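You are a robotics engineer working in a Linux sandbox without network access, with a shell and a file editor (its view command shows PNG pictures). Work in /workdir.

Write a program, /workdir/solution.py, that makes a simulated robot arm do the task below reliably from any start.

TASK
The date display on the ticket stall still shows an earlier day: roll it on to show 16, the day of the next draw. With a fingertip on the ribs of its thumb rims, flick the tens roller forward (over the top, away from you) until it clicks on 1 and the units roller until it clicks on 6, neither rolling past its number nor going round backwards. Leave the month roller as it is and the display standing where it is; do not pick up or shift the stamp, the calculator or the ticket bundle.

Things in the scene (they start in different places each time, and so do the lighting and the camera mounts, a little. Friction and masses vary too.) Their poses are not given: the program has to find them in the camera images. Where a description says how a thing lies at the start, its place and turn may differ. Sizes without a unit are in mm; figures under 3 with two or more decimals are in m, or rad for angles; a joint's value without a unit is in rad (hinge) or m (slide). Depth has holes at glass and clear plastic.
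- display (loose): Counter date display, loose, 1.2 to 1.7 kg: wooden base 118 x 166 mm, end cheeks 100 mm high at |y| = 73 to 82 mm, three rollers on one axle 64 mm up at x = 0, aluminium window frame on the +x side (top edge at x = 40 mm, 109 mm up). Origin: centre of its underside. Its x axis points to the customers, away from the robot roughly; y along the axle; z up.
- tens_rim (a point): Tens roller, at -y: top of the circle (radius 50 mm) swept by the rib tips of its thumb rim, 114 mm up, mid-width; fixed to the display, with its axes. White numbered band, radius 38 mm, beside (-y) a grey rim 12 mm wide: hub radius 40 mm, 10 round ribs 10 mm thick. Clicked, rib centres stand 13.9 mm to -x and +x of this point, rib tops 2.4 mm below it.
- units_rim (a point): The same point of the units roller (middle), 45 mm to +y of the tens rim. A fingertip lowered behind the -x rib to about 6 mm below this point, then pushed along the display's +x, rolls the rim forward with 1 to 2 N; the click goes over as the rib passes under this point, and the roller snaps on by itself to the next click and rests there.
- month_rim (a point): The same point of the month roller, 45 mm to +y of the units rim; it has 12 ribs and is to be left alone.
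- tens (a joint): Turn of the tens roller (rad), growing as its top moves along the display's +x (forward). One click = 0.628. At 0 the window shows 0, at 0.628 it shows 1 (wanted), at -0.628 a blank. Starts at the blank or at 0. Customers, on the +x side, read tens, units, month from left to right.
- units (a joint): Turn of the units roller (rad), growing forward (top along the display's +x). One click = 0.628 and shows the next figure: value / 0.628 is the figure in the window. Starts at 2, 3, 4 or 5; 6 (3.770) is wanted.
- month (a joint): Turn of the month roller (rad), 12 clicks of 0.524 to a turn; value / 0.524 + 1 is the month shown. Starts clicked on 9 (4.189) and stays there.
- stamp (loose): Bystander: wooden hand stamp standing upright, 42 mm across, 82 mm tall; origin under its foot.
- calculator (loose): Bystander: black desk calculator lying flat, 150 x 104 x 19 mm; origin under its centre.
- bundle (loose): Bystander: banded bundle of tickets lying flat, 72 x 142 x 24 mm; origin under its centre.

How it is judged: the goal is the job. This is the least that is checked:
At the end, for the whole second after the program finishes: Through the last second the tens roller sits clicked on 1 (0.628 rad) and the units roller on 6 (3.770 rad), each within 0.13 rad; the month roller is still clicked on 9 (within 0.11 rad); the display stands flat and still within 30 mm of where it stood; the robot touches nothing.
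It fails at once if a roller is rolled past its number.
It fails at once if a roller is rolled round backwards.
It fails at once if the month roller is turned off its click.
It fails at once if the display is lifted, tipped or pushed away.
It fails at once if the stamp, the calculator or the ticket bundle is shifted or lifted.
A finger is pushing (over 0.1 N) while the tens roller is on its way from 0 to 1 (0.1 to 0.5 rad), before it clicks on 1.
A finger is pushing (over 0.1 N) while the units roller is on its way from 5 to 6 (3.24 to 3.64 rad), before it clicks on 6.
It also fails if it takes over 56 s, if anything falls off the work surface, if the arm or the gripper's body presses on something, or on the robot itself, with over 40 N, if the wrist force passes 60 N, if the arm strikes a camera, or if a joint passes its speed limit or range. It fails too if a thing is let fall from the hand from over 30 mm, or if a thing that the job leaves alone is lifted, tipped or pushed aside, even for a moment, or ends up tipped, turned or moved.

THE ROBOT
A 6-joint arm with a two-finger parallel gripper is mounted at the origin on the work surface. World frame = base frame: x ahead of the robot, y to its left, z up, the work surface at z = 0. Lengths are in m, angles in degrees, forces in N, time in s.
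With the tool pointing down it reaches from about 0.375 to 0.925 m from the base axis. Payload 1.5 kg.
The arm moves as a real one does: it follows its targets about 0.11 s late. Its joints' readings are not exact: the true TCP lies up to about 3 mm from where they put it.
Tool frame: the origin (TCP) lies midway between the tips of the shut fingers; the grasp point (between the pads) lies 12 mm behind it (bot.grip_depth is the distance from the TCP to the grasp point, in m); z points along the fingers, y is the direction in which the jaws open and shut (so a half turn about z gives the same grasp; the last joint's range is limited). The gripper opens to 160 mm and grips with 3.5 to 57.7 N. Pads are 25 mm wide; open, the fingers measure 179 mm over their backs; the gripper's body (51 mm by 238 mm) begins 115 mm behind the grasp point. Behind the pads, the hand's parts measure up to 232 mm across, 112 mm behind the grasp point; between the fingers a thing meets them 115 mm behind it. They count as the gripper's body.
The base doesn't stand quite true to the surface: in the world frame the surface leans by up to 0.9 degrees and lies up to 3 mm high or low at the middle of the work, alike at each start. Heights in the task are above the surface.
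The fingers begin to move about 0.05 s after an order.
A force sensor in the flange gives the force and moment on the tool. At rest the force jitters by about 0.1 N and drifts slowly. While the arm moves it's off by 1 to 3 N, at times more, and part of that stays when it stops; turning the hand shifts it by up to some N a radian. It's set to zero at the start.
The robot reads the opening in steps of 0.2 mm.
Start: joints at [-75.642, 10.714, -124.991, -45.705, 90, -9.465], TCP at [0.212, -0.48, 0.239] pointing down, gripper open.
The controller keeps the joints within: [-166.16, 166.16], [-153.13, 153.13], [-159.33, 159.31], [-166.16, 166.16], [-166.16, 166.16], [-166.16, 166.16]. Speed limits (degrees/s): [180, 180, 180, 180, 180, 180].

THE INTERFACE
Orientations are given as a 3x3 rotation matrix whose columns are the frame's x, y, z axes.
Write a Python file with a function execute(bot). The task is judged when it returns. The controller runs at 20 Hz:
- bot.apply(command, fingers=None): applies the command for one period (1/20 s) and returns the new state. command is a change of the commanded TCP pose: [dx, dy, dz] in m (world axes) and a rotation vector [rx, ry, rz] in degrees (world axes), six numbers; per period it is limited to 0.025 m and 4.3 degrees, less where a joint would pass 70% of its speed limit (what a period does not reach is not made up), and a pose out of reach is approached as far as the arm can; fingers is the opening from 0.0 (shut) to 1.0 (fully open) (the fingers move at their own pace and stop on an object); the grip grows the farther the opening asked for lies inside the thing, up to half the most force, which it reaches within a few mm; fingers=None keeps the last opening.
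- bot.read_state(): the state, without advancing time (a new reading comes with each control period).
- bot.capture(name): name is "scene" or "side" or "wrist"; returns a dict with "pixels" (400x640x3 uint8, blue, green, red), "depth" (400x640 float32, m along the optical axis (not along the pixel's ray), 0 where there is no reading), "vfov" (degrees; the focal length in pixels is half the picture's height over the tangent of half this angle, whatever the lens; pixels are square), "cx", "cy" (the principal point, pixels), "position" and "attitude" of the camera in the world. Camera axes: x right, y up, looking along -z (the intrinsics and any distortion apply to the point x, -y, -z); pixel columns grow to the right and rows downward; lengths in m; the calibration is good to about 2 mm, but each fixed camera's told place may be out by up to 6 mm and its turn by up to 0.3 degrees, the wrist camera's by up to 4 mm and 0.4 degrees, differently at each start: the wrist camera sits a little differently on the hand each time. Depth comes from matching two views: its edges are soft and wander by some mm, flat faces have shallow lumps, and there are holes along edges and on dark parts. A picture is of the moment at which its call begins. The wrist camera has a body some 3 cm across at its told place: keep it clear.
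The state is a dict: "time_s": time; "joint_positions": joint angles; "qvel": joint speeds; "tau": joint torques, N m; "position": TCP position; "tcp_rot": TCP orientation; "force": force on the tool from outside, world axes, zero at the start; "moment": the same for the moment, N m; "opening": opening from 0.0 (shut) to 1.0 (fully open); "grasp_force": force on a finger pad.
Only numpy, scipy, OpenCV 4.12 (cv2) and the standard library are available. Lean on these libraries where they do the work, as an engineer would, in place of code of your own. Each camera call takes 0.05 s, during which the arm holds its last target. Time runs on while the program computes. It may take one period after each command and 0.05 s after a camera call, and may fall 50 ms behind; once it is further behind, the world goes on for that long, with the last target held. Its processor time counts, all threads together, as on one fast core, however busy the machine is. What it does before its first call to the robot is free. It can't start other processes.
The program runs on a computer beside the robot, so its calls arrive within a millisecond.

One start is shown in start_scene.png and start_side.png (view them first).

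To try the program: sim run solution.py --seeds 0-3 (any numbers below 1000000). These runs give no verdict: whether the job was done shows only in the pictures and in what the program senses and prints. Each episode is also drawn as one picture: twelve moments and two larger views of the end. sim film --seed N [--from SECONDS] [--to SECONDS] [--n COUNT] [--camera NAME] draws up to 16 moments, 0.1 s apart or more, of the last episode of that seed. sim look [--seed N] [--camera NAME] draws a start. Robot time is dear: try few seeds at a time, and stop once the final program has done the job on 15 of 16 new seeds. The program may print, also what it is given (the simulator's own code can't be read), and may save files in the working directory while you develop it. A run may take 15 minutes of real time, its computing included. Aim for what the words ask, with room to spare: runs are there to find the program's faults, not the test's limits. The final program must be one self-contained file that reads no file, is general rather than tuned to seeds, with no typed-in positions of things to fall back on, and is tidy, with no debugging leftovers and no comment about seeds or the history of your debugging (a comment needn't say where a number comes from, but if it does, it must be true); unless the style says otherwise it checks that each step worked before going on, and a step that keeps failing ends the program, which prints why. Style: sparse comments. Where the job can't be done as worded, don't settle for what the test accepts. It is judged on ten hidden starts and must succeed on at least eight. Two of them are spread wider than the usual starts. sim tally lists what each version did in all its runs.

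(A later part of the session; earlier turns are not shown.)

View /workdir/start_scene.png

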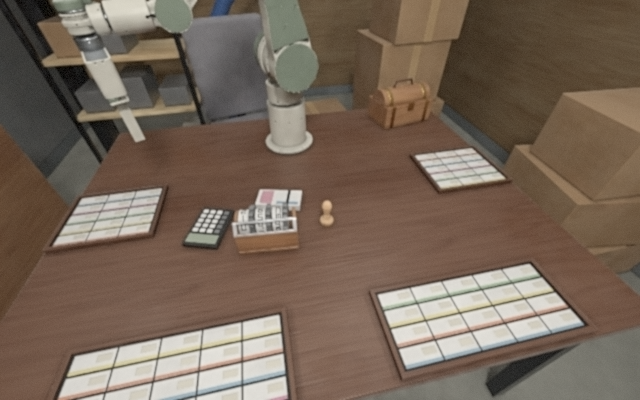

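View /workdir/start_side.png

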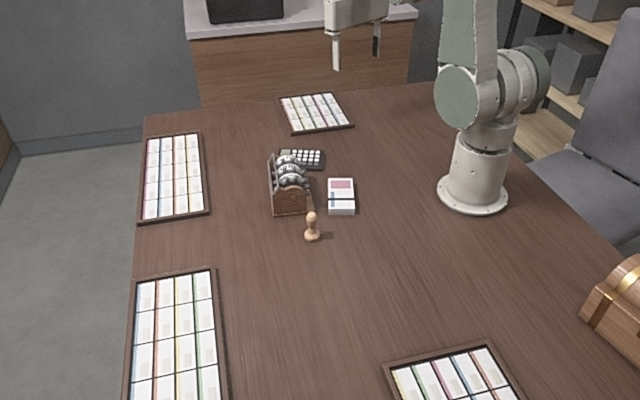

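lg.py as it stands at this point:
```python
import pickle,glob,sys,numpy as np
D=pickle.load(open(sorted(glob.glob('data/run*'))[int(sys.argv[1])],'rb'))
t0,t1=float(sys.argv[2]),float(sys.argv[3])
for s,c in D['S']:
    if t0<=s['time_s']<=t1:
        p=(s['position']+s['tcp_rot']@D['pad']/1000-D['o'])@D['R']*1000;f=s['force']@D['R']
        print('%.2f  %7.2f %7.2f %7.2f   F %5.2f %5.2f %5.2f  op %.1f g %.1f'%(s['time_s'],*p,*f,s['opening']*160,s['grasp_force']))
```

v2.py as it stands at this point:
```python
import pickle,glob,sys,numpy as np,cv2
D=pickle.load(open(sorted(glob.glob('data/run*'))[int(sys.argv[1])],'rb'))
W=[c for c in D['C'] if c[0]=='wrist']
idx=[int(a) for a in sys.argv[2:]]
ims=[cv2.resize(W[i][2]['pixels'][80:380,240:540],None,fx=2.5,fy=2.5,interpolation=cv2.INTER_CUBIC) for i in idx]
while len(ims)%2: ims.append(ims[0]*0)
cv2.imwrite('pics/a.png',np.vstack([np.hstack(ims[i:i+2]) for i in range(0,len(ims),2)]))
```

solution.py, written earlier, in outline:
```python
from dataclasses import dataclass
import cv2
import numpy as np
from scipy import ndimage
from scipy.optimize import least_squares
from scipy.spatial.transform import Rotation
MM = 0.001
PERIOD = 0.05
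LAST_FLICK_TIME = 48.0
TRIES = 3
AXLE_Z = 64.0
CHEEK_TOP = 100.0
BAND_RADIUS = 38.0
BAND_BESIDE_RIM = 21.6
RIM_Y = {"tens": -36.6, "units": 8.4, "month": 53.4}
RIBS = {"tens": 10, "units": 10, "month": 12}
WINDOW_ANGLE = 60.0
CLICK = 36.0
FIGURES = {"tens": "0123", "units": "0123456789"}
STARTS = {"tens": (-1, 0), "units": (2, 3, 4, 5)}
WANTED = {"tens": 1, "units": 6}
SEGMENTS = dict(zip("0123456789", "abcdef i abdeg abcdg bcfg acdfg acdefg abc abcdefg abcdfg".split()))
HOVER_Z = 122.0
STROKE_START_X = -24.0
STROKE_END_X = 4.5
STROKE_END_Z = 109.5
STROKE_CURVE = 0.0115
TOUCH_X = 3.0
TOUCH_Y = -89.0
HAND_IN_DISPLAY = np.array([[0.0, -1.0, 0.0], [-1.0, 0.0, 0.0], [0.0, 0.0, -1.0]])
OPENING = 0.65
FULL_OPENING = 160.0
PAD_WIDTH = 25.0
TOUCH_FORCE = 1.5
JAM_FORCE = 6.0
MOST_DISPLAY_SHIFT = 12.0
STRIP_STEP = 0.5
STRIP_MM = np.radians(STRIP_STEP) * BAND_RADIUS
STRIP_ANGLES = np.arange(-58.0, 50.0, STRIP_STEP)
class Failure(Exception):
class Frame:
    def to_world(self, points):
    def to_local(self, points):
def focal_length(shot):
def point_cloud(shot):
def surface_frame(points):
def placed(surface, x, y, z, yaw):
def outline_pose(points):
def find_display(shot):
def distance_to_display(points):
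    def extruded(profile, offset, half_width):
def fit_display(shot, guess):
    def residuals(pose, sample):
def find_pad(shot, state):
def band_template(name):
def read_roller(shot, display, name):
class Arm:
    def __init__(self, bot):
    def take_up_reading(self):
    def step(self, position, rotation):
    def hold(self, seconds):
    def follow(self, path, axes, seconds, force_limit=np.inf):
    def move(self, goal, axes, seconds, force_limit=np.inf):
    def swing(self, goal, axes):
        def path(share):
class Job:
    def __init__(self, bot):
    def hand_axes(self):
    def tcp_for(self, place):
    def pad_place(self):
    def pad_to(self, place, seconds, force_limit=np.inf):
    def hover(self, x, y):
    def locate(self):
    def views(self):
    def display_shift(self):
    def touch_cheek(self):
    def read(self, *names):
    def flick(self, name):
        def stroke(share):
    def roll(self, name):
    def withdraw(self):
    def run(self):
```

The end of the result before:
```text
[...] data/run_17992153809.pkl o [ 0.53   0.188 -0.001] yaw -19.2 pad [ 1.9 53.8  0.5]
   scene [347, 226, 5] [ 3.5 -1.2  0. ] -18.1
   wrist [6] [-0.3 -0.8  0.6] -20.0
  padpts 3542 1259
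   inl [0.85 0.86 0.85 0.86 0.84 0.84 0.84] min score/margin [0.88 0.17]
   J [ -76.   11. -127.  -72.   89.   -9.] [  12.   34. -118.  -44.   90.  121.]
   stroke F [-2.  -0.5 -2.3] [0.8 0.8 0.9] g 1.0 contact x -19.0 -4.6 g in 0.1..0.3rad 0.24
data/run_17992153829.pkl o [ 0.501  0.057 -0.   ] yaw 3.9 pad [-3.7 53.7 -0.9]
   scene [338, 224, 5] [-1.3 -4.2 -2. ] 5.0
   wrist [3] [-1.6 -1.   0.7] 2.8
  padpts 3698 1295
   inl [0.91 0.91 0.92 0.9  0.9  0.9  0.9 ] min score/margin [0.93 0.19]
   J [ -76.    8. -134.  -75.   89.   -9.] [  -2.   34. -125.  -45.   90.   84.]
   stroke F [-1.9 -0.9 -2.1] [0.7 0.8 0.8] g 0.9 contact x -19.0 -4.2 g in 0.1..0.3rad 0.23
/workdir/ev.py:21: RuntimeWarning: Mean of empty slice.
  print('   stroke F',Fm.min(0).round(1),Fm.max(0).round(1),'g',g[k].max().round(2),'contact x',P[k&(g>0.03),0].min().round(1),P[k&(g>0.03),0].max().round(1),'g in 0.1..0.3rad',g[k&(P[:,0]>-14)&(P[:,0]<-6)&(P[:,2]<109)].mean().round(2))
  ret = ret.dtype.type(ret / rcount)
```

```bash
cd /workdir; python3 lg.py -4 12.5 18; python3 v2.py -4 2 3; cp pics/a.png pics/b.png; python3 - <<'E'
import pickle,glob,numpy as np
D=pickle.load(open(sorted(glob.glob('data/run*'))[-1],'rb'));print(len(D['C']),D['S'][-1][0]['time_s'])
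for f in sorted(glob.glob('data/run*'))[-4:]:
    D=pickle.load(open(f,'rb'));print(f,len(D['C']),D['S'][-1][0]['time_s'])
E
```

View /workdir/pics/b.png

View /workdir/pics/film_8_5.png

```text
12.69   -42.70  -32.34  122.56   F  0.06 -0.64 -0.65  op 103.9 g 0.0
12.74   -42.77  -32.26  122.47   F -0.04 -0.66 -0.81  op 103.9 g 0.0
12.79   -42.66  -32.22  122.49   F  0.05 -0.57 -0.32  op 103.9 g 0.0
12.84   -42.35  -32.43  122.38   F  0.08 -0.41 -0.08  op 103.9 g 0.0
12.89   -42.24  -32.52  121.58   F  0.45 -0.79 -0.59  op 103.9 g 0.0
12.94   -42.35  -32.33  120.09   F  1.07 -0.34 -0.33  op 103.9 g 0.0
12.99   -42.66  -32.15  118.13   F  0.28 -0.25 -0.41  op 103.9 g 0.0
13.04   -42.94  -32.00  115.94   F  0.31 -0.63 -0.18  op 103.9 g 0.0
13.09   -43.11  -31.83  113.67   F  0.08 -0.33 -0.25  op 103.9 g 0.0
13.14   -43.26  -31.70  111.36   F  0.26 -0.28 -0.55  op 103.9 g 0.0
13.19   -43.42  -31.73  109.12   F  0.33 -0.62 -0.80  op 103.9 g 0.0
13.24   -43.60  -31.82  106.96   F -0.24 -0.85 -0.60  op 103.9 g 0.0
13.29   -43.69  -31.88  105.04   F -0.38 -0.87 -0.77  op 103.9 g 0.0
13.34   -43.80  -31.91  103.32   F -0.09 -0.59 -0.13  op 103.9 g 0.0
13.39   -43.89  -31.99  101.95   F  0.25 -0.66 -0.89  op 103.9 g 0.0
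13.44   -43.95  -32.02  100.91   F  0.34 -0.45 -0.61  op 103.9 g 0.0
13.49   -43.95  -32.03  100.30   F  0.52 -0.35 -0.56  op 103.9 g 0.0
13.54   -43.92  -32.08  100.11   F  0.05 -0.36 -0.80  op 103.9 g 0.0
13.59   -43.74  -32.16  100.26   F  0.28 -0.67 -1.16  op 103.9 g 0.0
13.64   -43.53  -32.27  100.42   F  0.82 -0.29 -0.10  op 103.9 g 0.0
13.69   -43.67  -32.18  100.30   F  0.16 -0.51 -0.33  op 103.9 g 0.0
13.74   -43.71  -32.19  100.27   F  0.21 -0.55 -0.60  op 103.9 g 0.0
13.79   -43.62  -32.22  100.35   F  0.10 -0.47  0.01  op 103.9 g 0.0
13.84   -43.51  -32.25  100.37   F  0.09 -0.46 -0.57  op 103.9 g 0.0
13.89   -43.17  -32.40  100.51   F -0.15 -0.57 -0.80  op 103.9 g 0.0
13.94   -42.42  -32.78  100.95   F -0.33 -0.27 -0.65  op 103.9 g 0.0
13.99   -41.39  -33.19  101.58   F -0.20 -0.60 -0.46  op 103.9 g 0.0
14.04   -40.24  -33.49  102.30   F -0.59 -0.24 -0.63  op 103.9 g 0.0
14.09   -38.95  -33.60  103.06   F -0.75 -0.36 -0.92  op 103.9 g 0.0
14.14   -37.54  -33.61  103.85   F -0.92 -0.31 -0.59  op 103.9 g 0.2
14.19   -36.60  -33.72  104.33   F -1.34 -0.69 -1.77  op 103.9 g 0.7
14.24   -35.91  -33.77  104.55   F -2.69 -1.15 -3.34  op 104.1 g 1.2
14.29   -34.67  -33.68  105.12   F -2.45 -0.45 -3.52  op 104.1 g 1.2
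14.34   -32.57  -33.75  106.24   F -2.00 -0.32 -2.88  op 104.1 g 1.1
14.39   -30.07  -34.11  107.55   F -1.96 -0.70 -1.31  op 104.1 g 0.9
14.44   -27.82  -34.47  108.53   F -1.64 -0.21 -1.31  op 104.1 g 0.7
14.49   -26.14  -34.73  109.05   F -1.84  0.08 -0.97  op 104.1 g 0.8
14.54   -24.87  -34.90  109.16   F -2.60 -0.46 -1.14  op 104.1 g 0.9
14.59   -23.70  -34.98  109.13   F -2.65 -0.68 -0.98  op 104.1 g 0.9
14.64   -22.41  -35.12  109.20   F -2.84 -1.01 -1.32  op 104.1 g 0.9
14.69   -21.06  -35.23  109.33   F -2.45 -0.42 -1.19  op 104.1 g 0.9
14.74   -19.79  -35.33  109.45   F -2.72 -0.03 -0.59  op 104.1 g 0.8
14.79   -18.65  -35.42  109.56   F -2.37 -0.62 -0.85  op 104.1 g 0.8
14.84   -17.74  -35.56  109.59   F -2.59 -1.08 -0.85  op 104.1 g 0.8
14.89   -16.97  -35.64  109.60   F -2.40 -0.44 -0.49  op 104.1 g 0.8
14.94   -16.40  -35.71  109.60   F -2.33 -0.54 -0.75  op 104.1 g 0.8
14.99   -15.96  -35.76  109.58   F -2.32 -0.64 -0.78  op 104.1 g 0.8
15.04   -15.67  -35.81  109.61   F -2.60 -1.02 -0.61  op 104.1 g 0.8
15.09   -15.57  -35.81  109.59   F -2.30 -0.87 -0.87  op 104.1 g 0.8
15.14   -15.57  -35.81  109.58   F -2.51 -0.79 -0.82  op 104.1 g 0.8
15.19   -15.56  -35.80  109.59   F -2.27 -0.84 -0.80  op 104.1 g 0.8
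15.24   -15.61  -35.79  109.57   F -2.66 -0.86 -0.40  op 104.1 g 0.8
15.29   -15.77  -35.77  109.52   F -2.06 -1.20 -0.41  op 104.1 g 0.7
15.34   -15.98  -35.48  109.75   F -1.29 -0.91 -1.16  op 104.1 g 0.4
15.39   -15.73  -35.10  110.97   F  0.41 -0.15 -1.50  op 103.9 g 0.0
15.44   -15.21  -35.10  113.15   F -0.08 -1.07 -1.18  op 103.9 g 0.0
15.49   -14.89  -35.41  115.58   F  0.33 -0.65 -0.84  op 103.9 g 0.0
15.54   -14.79  -35.52  117.86   F  0.56 -0.85 -0.79  op 103.9 g 0.0
15.59   -14.71  -35.42  119.88   F  0.01 -0.47 -0.78  op 103.9 g 0.0
15.64   -14.73  -35.45  121.45   F  0.90 -0.12 -0.05  op 103.9 g 0.0
15.69   -14.81  -35.58  122.43   F  0.77 -0.60 -0.53  op 103.9 g 0.0
15.74   -14.85  -35.60  122.88   F  1.04 -0.51 -1.04  op 103.9 g 0.0
15.79   -15.29  -35.40  122.98   F  1.76 -0.77 -0.73  op 103.9 g 0.0
15.84   -17.13  -34.81  122.74   F  1.19 -0.75 -0.93  op 103.9 g 0.0
15.89   -20.37  -34.13  122.30   F  1.35 -0.86 -1.00  op 103.9 g 0.0
15.94   -24.64  -33.59  121.96   F  1.01 -0.80 -1.00  op 103.9 g 0.0
15.99   -29.28  -33.13  121.83   F  0.85 -1.13 -1.60  op 103.9 g 0.0
16.04   -33.77  -32.71  121.90   F -0.60 -1.13 -1.04  op 103.9 g 0.0
16.09   -37.78  -32.39  122.04   F -0.87 -0.54 -1.28  op 103.9 g 0.0
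16.14   -40.93  -32.20  122.20   F -0.77 -0.72 -0.48  op 103.9 g 0.0
16.19   -42.99  -32.07  122.28   F -0.15 -0.82 -0.58  op 103.9 g 0.0
16.24   -43.78  -32.08  122.37   F  0.25 -0.42 -0.46  op 103.9 g 0.0
16.29   -43.71  -32.22  122.44   F  0.28 -0.60 -0.26  op 103.9 g 0.0
16.34   -43.52  -32.33  122.58   F  0.53 -0.65 -0.67  op 103.9 g 0.0
16.39   -43.52  -32.28  122.58   F  0.32 -0.69 -0.34  op 103.9 g 0.0
16.63   -43.54  -32.30  122.56   F  0.26 -0.53 -0.53  op 103.9 g 0.0
16.68   -43.52  -32.32  122.57   F  0.30 -0.69 -0.70  op 103.9 g 0.0
16.73   -43.61  -32.27  122.61   F  0.51 -0.70 -0.91  op 103.9 g 0.0
16.78   -44.34  -31.99  123.06   F  0.38 -0.58 -1.56  op 103.9 g 0.0
16.83   -44.91  -31.67  124.67   F  0.51  0.08 -2.41  op 103.9 g 0.0
16.88   -44.68  -31.58  127.83   F  0.02  0.06 -2.25  op 103.9 g 0.0
16.93   -43.97  -31.91  132.17   F  0.12  0.59 -0.93  op 103.9 g 0.0
16.98   -43.16  -32.25  137.08   F  0.06 -0.96 -1.17  op 103.9 g 0.0
17.03   -42.57  -32.37  142.02   F  0.36 -0.25 -0.11  op 103.9 g 0.0
17.08   -42.17  -32.49  146.79   F  0.62  0.12  0.04  op 103.9 g 0.0
17.13   -41.88  -32.58  151.22   F  0.30 -0.25 -1.07  op 103.9 g 0.0
17.18   -41.62  -32.63  155.17   F  0.59  0.11 -0.94  op 103.9 g 0.0
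17.23   -41.40  -32.64  158.42   F  0.70 -0.89 -0.81  op 103.9 g 0.0
17.28   -41.25  -32.66  160.83   F  0.44 -1.01 -1.16  op 103.9 g 0.0
17.33   -41.22  -32.65  162.27   F  0.20 -0.73 -0.45  op 103.9 g 0.0
17.38   -41.33  -32.58  162.72   F -0.07 -0.55 -0.24  op 103.9 g 0.0
17.43   -41.72  -32.42  162.36   F  0.03 -0.56 -0.82  op 103.9 g 0.0
17.48   -42.19  -32.26  161.99   F -0.01 -0.66 -1.40  op 103.9 g 0.0
17.53   -41.96  -32.32  162.20   F  0.13 -0.70 -1.05  op 103.9 g 0.0
17.58   -41.79  -32.39  162.39   F  0.41 -0.56 -0.56  op 103.9 g 0.0
9 26.2167
data/run_17992153727.pkl 5 17.5833
data/run_17992153784.pkl 8 21.6
data/run_17992153809.pkl 9 24.7667
data/run_17992153829.pkl 9 26.2167
```

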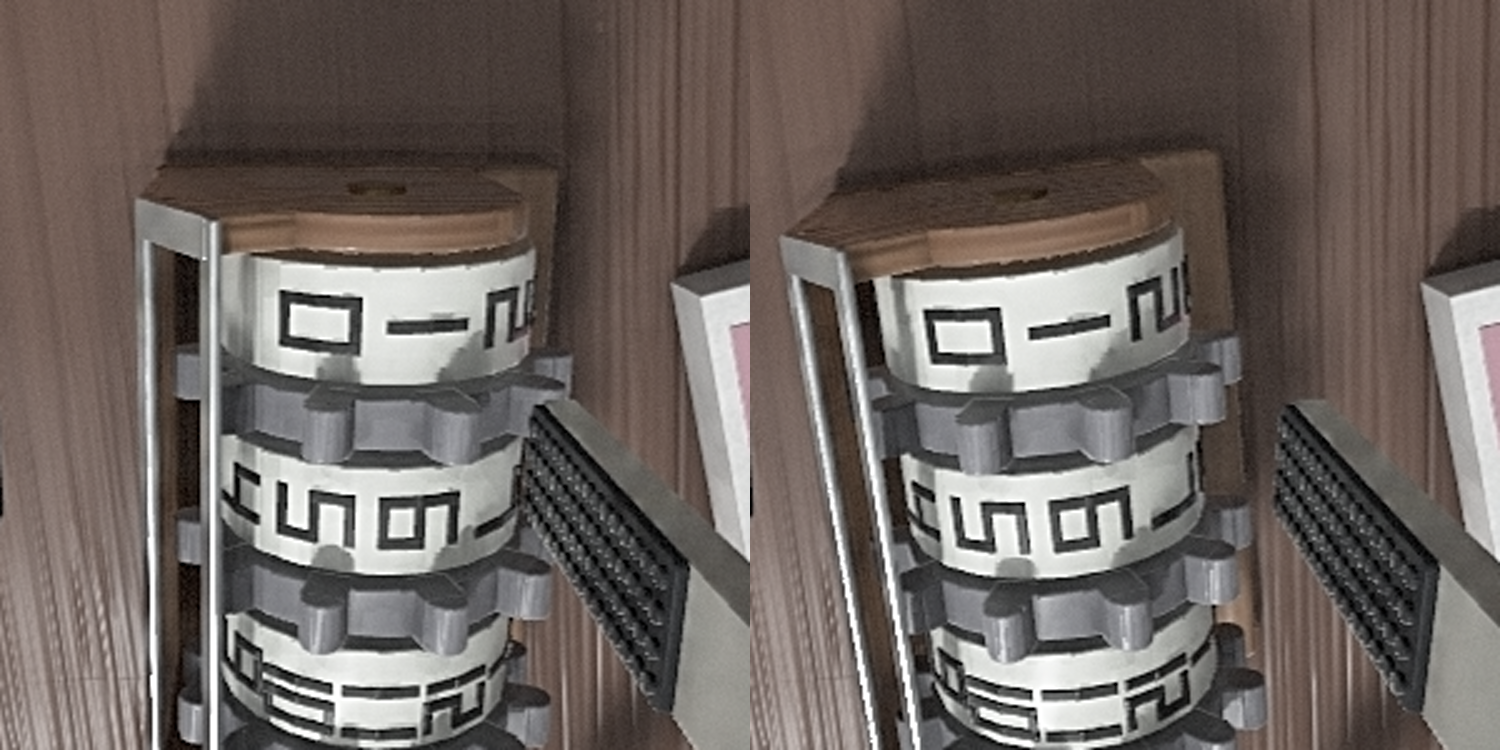

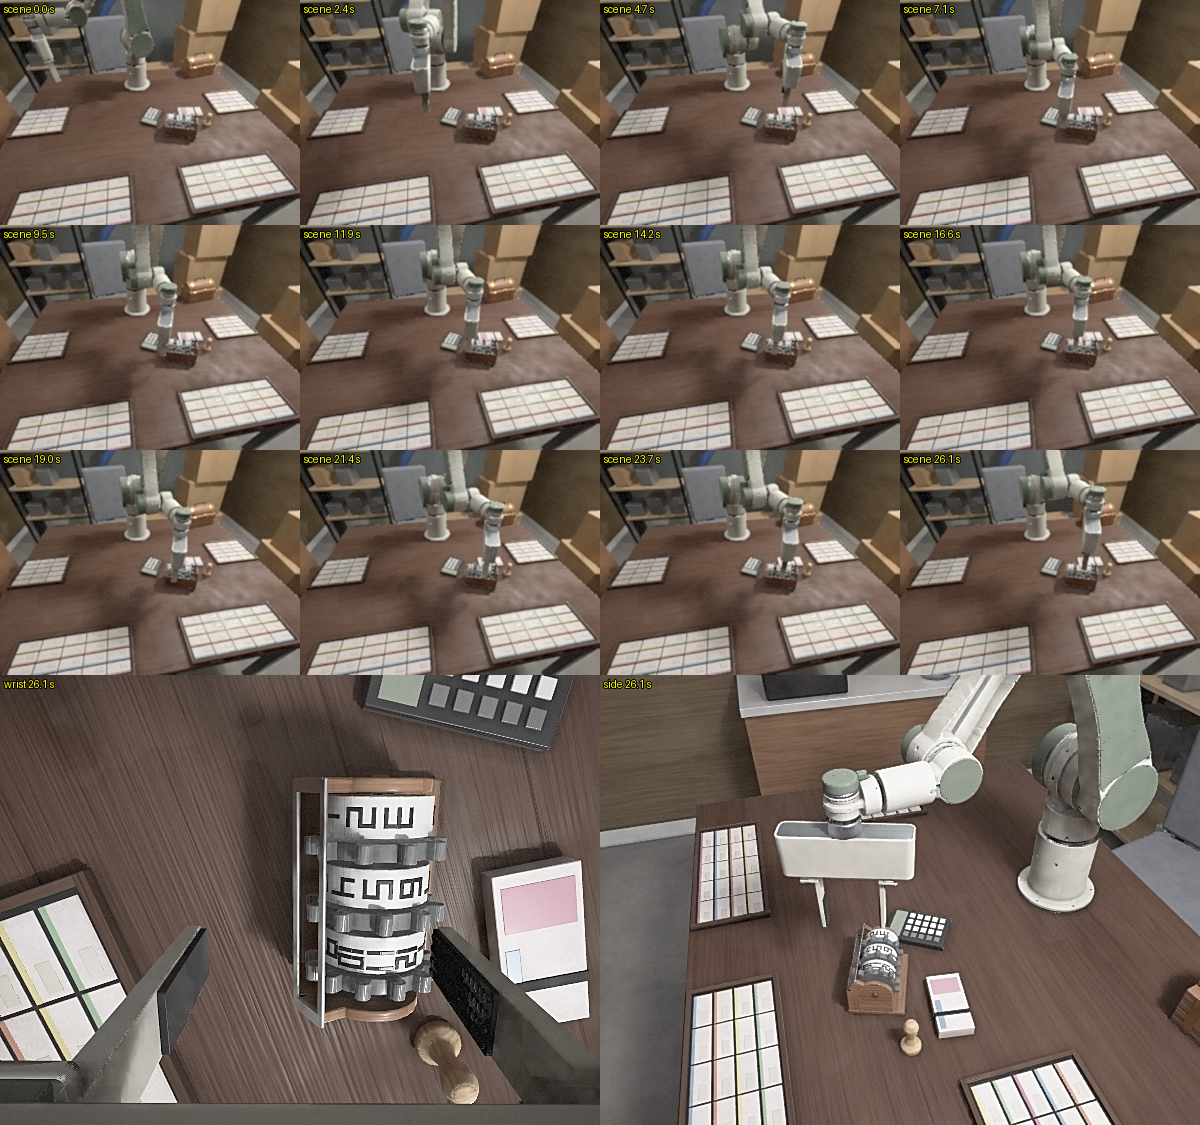

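```bash
cd /workdir; cat > ev2.py <<'E'
import pickle,glob,sys,numpy as np,cv2
import solution as S
for fn in sorted(glob.glob('data/run*'))[-int(sys.argv[1]):]:
    D=pickle.load(open(fn,'rb'));F=S.Frame(D['o'],D['R']);print(fn)
    for i,(n,s,c) in enumerate(D['C']):
        if i>=2:
            f=S.fit_display(c,F);print('  ',round(s['time_s'],1),F.to_local(f.origin).round(1),[np.round(S.read_roller(c,f,nm),2) for nm in S.WANTED])
E
python3 ev2.py 4; python3 v2.py -2 1 2 4 5;  python3 lg.py -2 14.5 21.5 | awk '$4<111'; echo; python3 lg.py -1 12.5 25 | awk '$4<111 && $2>-22 && $2<1'
```

View /workdir/pics/a.png

```text
data/run_17992153727.pkl
   5.0 [-15.1   0.8   0.5] [np.float64(-1.01), np.float64(4.0)]
   12.5 [-15.1   0.9   0.5] [np.float64(-0.97), np.float64(4.03)]
   16.4 [ 0.1 -0.   0.1] [np.float64(-1.0), np.float64(4.01)]
data/run_17992153784.pkl
   5.4 [ 0.2 -0.1  0.1] [np.float64(-0.01), np.float64(4.99)]
   11.6 [ 0.2 -0.4  0.1] [np.float64(-0.01), np.float64(4.99)]
   15.5 [ 0.1 -0.3  0.1] [np.float64(1.0), np.float64(4.99)]
   16.6 [-0.  -0.4 -0. ] [np.float64(1.0), np.float64(4.99)]
   20.5 [-0.2 -0.3 -0. ] [np.float64(1.0), np.float64(5.99)]
   21.6 [ 0. -0.  0.] [np.float64(1.0), np.float64(5.99)]
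data/run_17992153809.pkl
   5.9 [-0.1 -0.2 -0. ] [np.float64(-1.01), np.float64(3.46)]
   12.6 [ 0.3 -0.2 -0. ] [np.float64(-1.01), np.float64(3.46)]
   16.5 [ 0.2 -0.2 -0. ] [np.float64(0.0), np.float64(3.47)]
   20.4 [ 0.3 -0.2 -0. ] [np.float64(0.99), np.float64(3.46)]
   21.5 [-0.1 -0.1 -0.1] [np.float64(0.99), np.float64(3.46)]
   22.6 [-0.2 -0.2 -0. ] [np.float64(0.99), np.float64(3.46)]
   23.7 [ 0.  0. -0.] [np.float64(0.99), np.float64(3.46)]
data/run_17992153829.pkl
   5.3 [ 0.  -0.4 -0.1] [np.float64(-0.01), np.float64(4.0)]
   12.3 [ 0.5 -0.3 -0.1] [np.float64(-0.01), np.float64(3.99)]
   16.2 [ 0.5 -0.3 -0.1] [np.float64(0.99), np.float64(3.99)]
   17.3 [ 0.1 -0.1 -0.1] [np.float64(0.99), np.float64(3.99)]
   21.2 [ 0.  -0.2 -0.1] [np.float64(1.0), np.float64(4.99)]
   25.1 [ 0.1 -0.2 -0.1] [np.float64(0.99), np.float64(5.99)]
   26.3 [-0. -0. -0.] [np.float64(1.0), np.float64(5.99)]
14.53    -6.25  -36.68  108.06   F  1.21  0.66 -0.31  op 103.9 g 0.1
14.57    -4.61  -36.68  108.65   F  1.80  0.57 -0.31  op 103.9 g 0.0
14.62    -2.93  -36.60  109.28   F  2.02  0.98 -0.19  op 103.9 g 0.0
14.68    -1.41  -36.56  109.65   F  1.74  0.40 -0.09  op 103.9 g 0.0
14.72    -0.25  -36.63  109.69   F  1.71  0.79  0.21  op 103.9 g 0.0
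14.78     0.73  -36.70  109.61   F  1.53  0.27 -0.06  op 103.9 g 0.0
14.82     1.66  -36.78  109.50   F  1.45  0.52 -0.02  op 103.9 g 0.0
14.88     2.49  -36.84  109.39   F  1.65  0.91 -0.11  op 103.9 g 0.0
14.93     3.21  -36.85  109.31   F  1.89  0.27 -0.10  op 103.9 g 0.0
14.97     3.83  -36.86  109.30   F  1.71  0.67  0.15  op 103.9 g 0.0
15.03     4.24  -36.87  109.24   F  1.54  0.75  0.09  op 103.9 g 0.0
15.07     4.50  -36.87  109.23   F  1.43  0.55  0.03  op 103.9 g 0.0
15.12     4.60  -36.88  109.20   F  1.49  0.33 -0.22  op 103.9 g 0.0
15.18     4.56  -36.86  109.17   F  1.59  0.58 -0.07  op 103.9 g 0.0
15.22     4.54  -36.86  109.17   F  1.32  0.42  0.07  op 103.9 g 0.0
15.28     4.51  -36.90  109.16   F  1.45  0.35 -0.23  op 103.9 g 0.0
15.32     4.24  -37.00  109.02   F  1.66  0.68 -0.69  op 103.9 g 0.0
15.38     3.80  -37.24  109.25   F  1.72  0.66 -1.36  op 103.9 g 0.0
15.43     3.64  -37.30  110.39   F  2.11  0.75 -1.11  op 103.9 g 0.0
17.09   -23.96  -36.61  110.82   F  2.09  0.90  0.55  op 103.9 g 0.0
17.14   -24.03  -36.66  108.61   F  2.49  0.08  0.45  op 103.9 g 0.0
17.19   -24.11  -36.66  106.50   F  2.35  0.98 -0.53  op 103.9 g 0.0
17.24   -24.15  -36.71  104.55   F  2.45  0.86 -0.45  op 103.9 g 0.0
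17.29   -24.18  -36.74  102.87   F  2.06  0.61  0.11  op 103.9 g 0.0
17.34   -24.21  -36.73  101.49   F  1.89  0.71  0.16  op 103.9 g 0.0
17.39   -24.23  -36.75  100.48   F  1.47  0.62  0.05  op 103.9 g 0.0
17.44   -24.22  -36.75   99.87   F  1.70  0.48 -0.06  op 103.9 g 0.0
17.49   -24.16  -36.70   99.69   F  1.73  0.43 -0.41  op 103.9 g 0.0
17.54   -24.03  -36.63   99.79   F  1.84  0.50 -0.36  op 103.9 g 0.0
17.59   -23.87  -36.53   99.90   F  1.89  0.42 -0.28  op 103.9 g 0.0
17.64   -23.95  -36.58   99.84   F  1.63  0.48 -0.33  op 103.9 g 0.0
17.69   -23.98  -36.61   99.81   F  1.52  0.39 -0.43  op 103.9 g 0.0
17.74   -23.90  -36.55   99.89   F  2.03  0.47 -0.41  op 103.9 g 0.0
17.79   -24.02  -36.63   99.81   F  1.55  0.60 -0.55  op 103.9 g 0.0
17.84   -23.83  -36.65   99.95   F  1.58  0.55 -1.20  op 103.9 g 0.0
17.89   -22.85  -36.61  100.55   F  2.10  0.13 -1.11  op 103.9 g 0.0
17.94   -21.63  -36.52  101.29   F  1.87  0.38 -0.68  op 103.9 g 0.0
17.99   -20.29  -36.48  102.12   F  2.42  0.84 -0.79  op 103.9 g 0.0
18.04   -18.96  -36.52  102.87   F  1.86  0.63 -0.02  op 103.9 g 0.2
18.09   -18.04  -36.54  103.36   F  1.29  0.49 -1.32  op 103.9 g 0.6
18.14   -17.40  -36.56  103.64   F -0.30  1.00 -1.96  op 104.1 g 1.0
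18.19   -15.82  -36.67  104.32   F -0.05  1.12 -0.86  op 104.1 g 0.5
18.24   -13.38  -36.76  105.43   F  0.73  0.68 -0.84  op 103.9 g 0.4
18.29   -11.38  -36.79  106.26   F  0.82  0.48 -0.93  op 103.9 g 0.3
18.34    -9.69  -36.75  106.90   F  0.85  0.78 -0.51  op 103.9 g 0.2
18.39    -8.04  -36.79  107.42   F  1.16  0.69 -0.38  op 103.9 g 0.2
18.44    -6.42  -36.81  107.98   F  1.65  0.63 -0.72  op 103.9 g 0.1
18.49    -4.73  -36.77  108.60   F  2.02  0.32 -0.49  op 103.9 g 0.1
18.54    -3.06  -36.71  109.21   F  2.19  0.52 -0.70  op 103.9 g 0.0
18.59    -1.54  -36.64  109.60   F  2.18  1.04 -0.40  op 103.9 g 0.0
18.64    -0.34  -36.73  109.66   F  1.50  0.64 -0.31  op 103.9 g 0.0
18.69     0.66  -36.81  109.56   F  1.72  0.83 -0.42  op 103.9 g 0.0
18.74     1.54  -36.85  109.46   F  1.75  0.53 -0.35  op 103.9 g 0.0
18.79     2.34  -36.87  109.34   F  2.25  0.65 -0.36  op 103.9 g 0.0
18.84     3.08  -36.87  109.30   F  1.81  0.62 -0.35  op 103.9 g 0.0
18.89     3.64  -36.85  109.24   F  1.58  0.86 -0.19  op 103.9 g 0.0
18.94     4.08  -36.86  109.22   F  2.05  0.82 -0.23  op 103.9 g 0.0
18.99     4.34  -36.84  109.19   F  1.71  0.32 -0.39  op 103.9 g 0.0
19.04     4.42  -36.85  109.16   F  1.69  0.60 -0.18  op 103.9 g 0.0
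19.09     4.42  -36.84  109.15   F  1.56  0.59 -0.29  op 103.9 g 0.0
19.14     4.38  -36.81  109.15   F  1.62  0.58 -0.12  op 103.9 g 0.0
19.19     4.34  -36.86  109.13   F  1.40  0.61 -0.19  op 103.9 g 0.0
19.24     4.12  -36.95  109.04   F  1.85  1.10 -0.37  op 103.9 g 0.0
19.29     3.64  -37.20  109.22   F  1.87  0.38 -1.21  op 103.9 g 0.0
19.34     3.51  -37.25  110.38   F  1.91  0.50 -1.51  op 103.9 g 0.0

13.74   -20.84  -36.90  101.33   F -0.61 -0.83 -0.89  op 103.9 g 0.0
13.79   -19.58  -36.92  102.10   F -0.47 -0.95 -0.47  op 103.9 g 0.0
13.84   -18.40  -36.93  102.76   F -0.70 -0.83 -0.75  op 103.9 g 0.2
13.89   -17.43  -36.90  103.28   F -1.65 -0.44 -1.16  op 103.9 g 0.5
13.94   -16.63  -36.90  103.64   F -2.16 -0.40 -2.27  op 103.9 g 0.9
13.99   -15.28  -36.88  104.20   F -2.22 -0.49 -1.57  op 104.1 g 0.4
14.04   -12.94  -36.87  105.33   F -1.20 -0.07 -0.77  op 103.9 g 0.3
14.09   -10.85  -36.95  106.25   F -0.43 -0.71 -0.43  op 103.9 g 0.3
14.14    -9.12  -37.00  106.89   F -0.46 -0.30 -0.07  op 103.9 g 0.2
14.19    -7.51  -37.02  107.43   F -1.05 -0.49 -0.16  op 103.9 g 0.2
14.24    -5.92  -37.01  107.98   F -1.10 -0.36 -0.79  op 103.9 g 0.1
14.29    -4.22  -37.02  108.62   F -0.67 -0.11 -0.92  op 103.9 g 0.0
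14.34    -2.54  -37.03  109.20   F -0.25  0.02 -0.78  op 103.9 g 0.0
14.39    -1.10  -37.04  109.48   F -0.33 -0.74 -0.05  op 103.9 g 0.0
14.44     0.04  -37.01  109.50   F -0.46 -0.52  0.08  op 103.9 g 0.0
18.77   -21.43    7.84  101.30   F -0.09 -0.04 -0.22  op 103.9 g 0.0
18.82   -20.16    7.74  102.07   F -0.19  0.07 -0.14  op 103.9 g 0.0
18.87   -18.93    7.63  102.78   F -0.41 -0.25 -0.52  op 103.9 g 0.2
18.92   -18.07    7.60  103.22   F -1.77 -0.07 -1.26  op 103.9 g 0.5
18.97   -16.93    7.63  103.74   F -1.60  0.18 -1.71  op 103.9 g 0.4
19.02   -15.30    7.68  104.53   F -1.44 -0.30 -1.72  op 103.9 g 0.4
19.07   -13.48    7.74  105.33   F -1.83 -0.74 -1.08  op 103.9 g 0.3
19.12   -11.66    7.82  106.08   F -1.07 -0.73 -0.64  op 103.9 g 0.3
19.17    -9.93    7.90  106.74   F -1.30 -0.23 -0.43  op 103.9 g 0.2
19.22    -8.26    7.99  107.30   F -0.93 -0.63 -0.62  op 103.9 g 0.2
19.27    -6.64    8.09  107.86   F -0.97 -0.87 -0.40  op 103.9 g 0.1
19.32    -4.88    8.12  108.53   F -0.36 -0.35 -0.24  op 103.9 g 0.0
19.37    -3.16    8.13  109.13   F -0.46 -0.51 -0.29  op 103.9 g 0.0
19.42    -1.70    8.16  109.44   F -0.55 -0.56 -0.67  op 103.9 g 0.0
19.47    -0.59    8.18  109.44   F -0.15 -0.23 -0.15  op 103.9 g 0.0
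19.52     0.42    8.22  109.37   F -0.50 -0.50 -0.36  op 103.9 g 0.0
22.67   -21.43    7.82  101.34   F -0.65 -0.36 -0.34  op 103.9 g 0.0
22.72   -20.18    7.69  102.10   F -0.43 -0.15 -0.14  op 103.9 g 0.0
22.77   -18.97    7.57  102.79   F -1.55 -0.68 -0.22  op 103.9 g 0.4
22.82   -18.34    7.57  103.10   F -2.09 -0.23 -1.19  op 103.9 g 0.8
22.87   -17.58    7.61  103.42   F -2.43 -0.39 -1.57  op 104.1 g 0.7
22.92   -15.80    7.66  104.25   F -1.67 -0.84 -1.54  op 104.1 g 0.1
22.97   -13.56    7.72  105.32   F -1.96 -0.44 -1.32  op 103.9 g 0.3
23.02   -11.39    7.78  106.28   F -1.14 -0.38 -0.03  op 103.9 g 0.3
23.07    -9.59    7.83  106.99   F -1.33 -0.21 -0.71  op 103.9 g 0.2
23.12    -8.01    7.91  107.50   F -1.28 -0.89 -0.41  op 103.9 g 0.2
23.17    -6.48    7.98  108.01   F -0.87 -0.65 -0.51  op 103.9 g 0.1
23.22    -4.83    8.02  108.63   F -0.32 -0.19 -0.30  op 103.9 g 0.0
23.27    -3.13    8.03  109.22   F -0.26 -0.48 -0.10  op 103.9 g 0.0
23.32    -1.68    8.07  109.49   F -0.61 -0.44  0.05  op 103.9 g 0.0
23.37    -0.57    8.10  109.50   F -0.60  0.10  0.42  op 103.9 g 0.0
23.42     0.42    8.12  109.41   F -0.71 -0.28 -0.10  op 103.9 g 0.0
```

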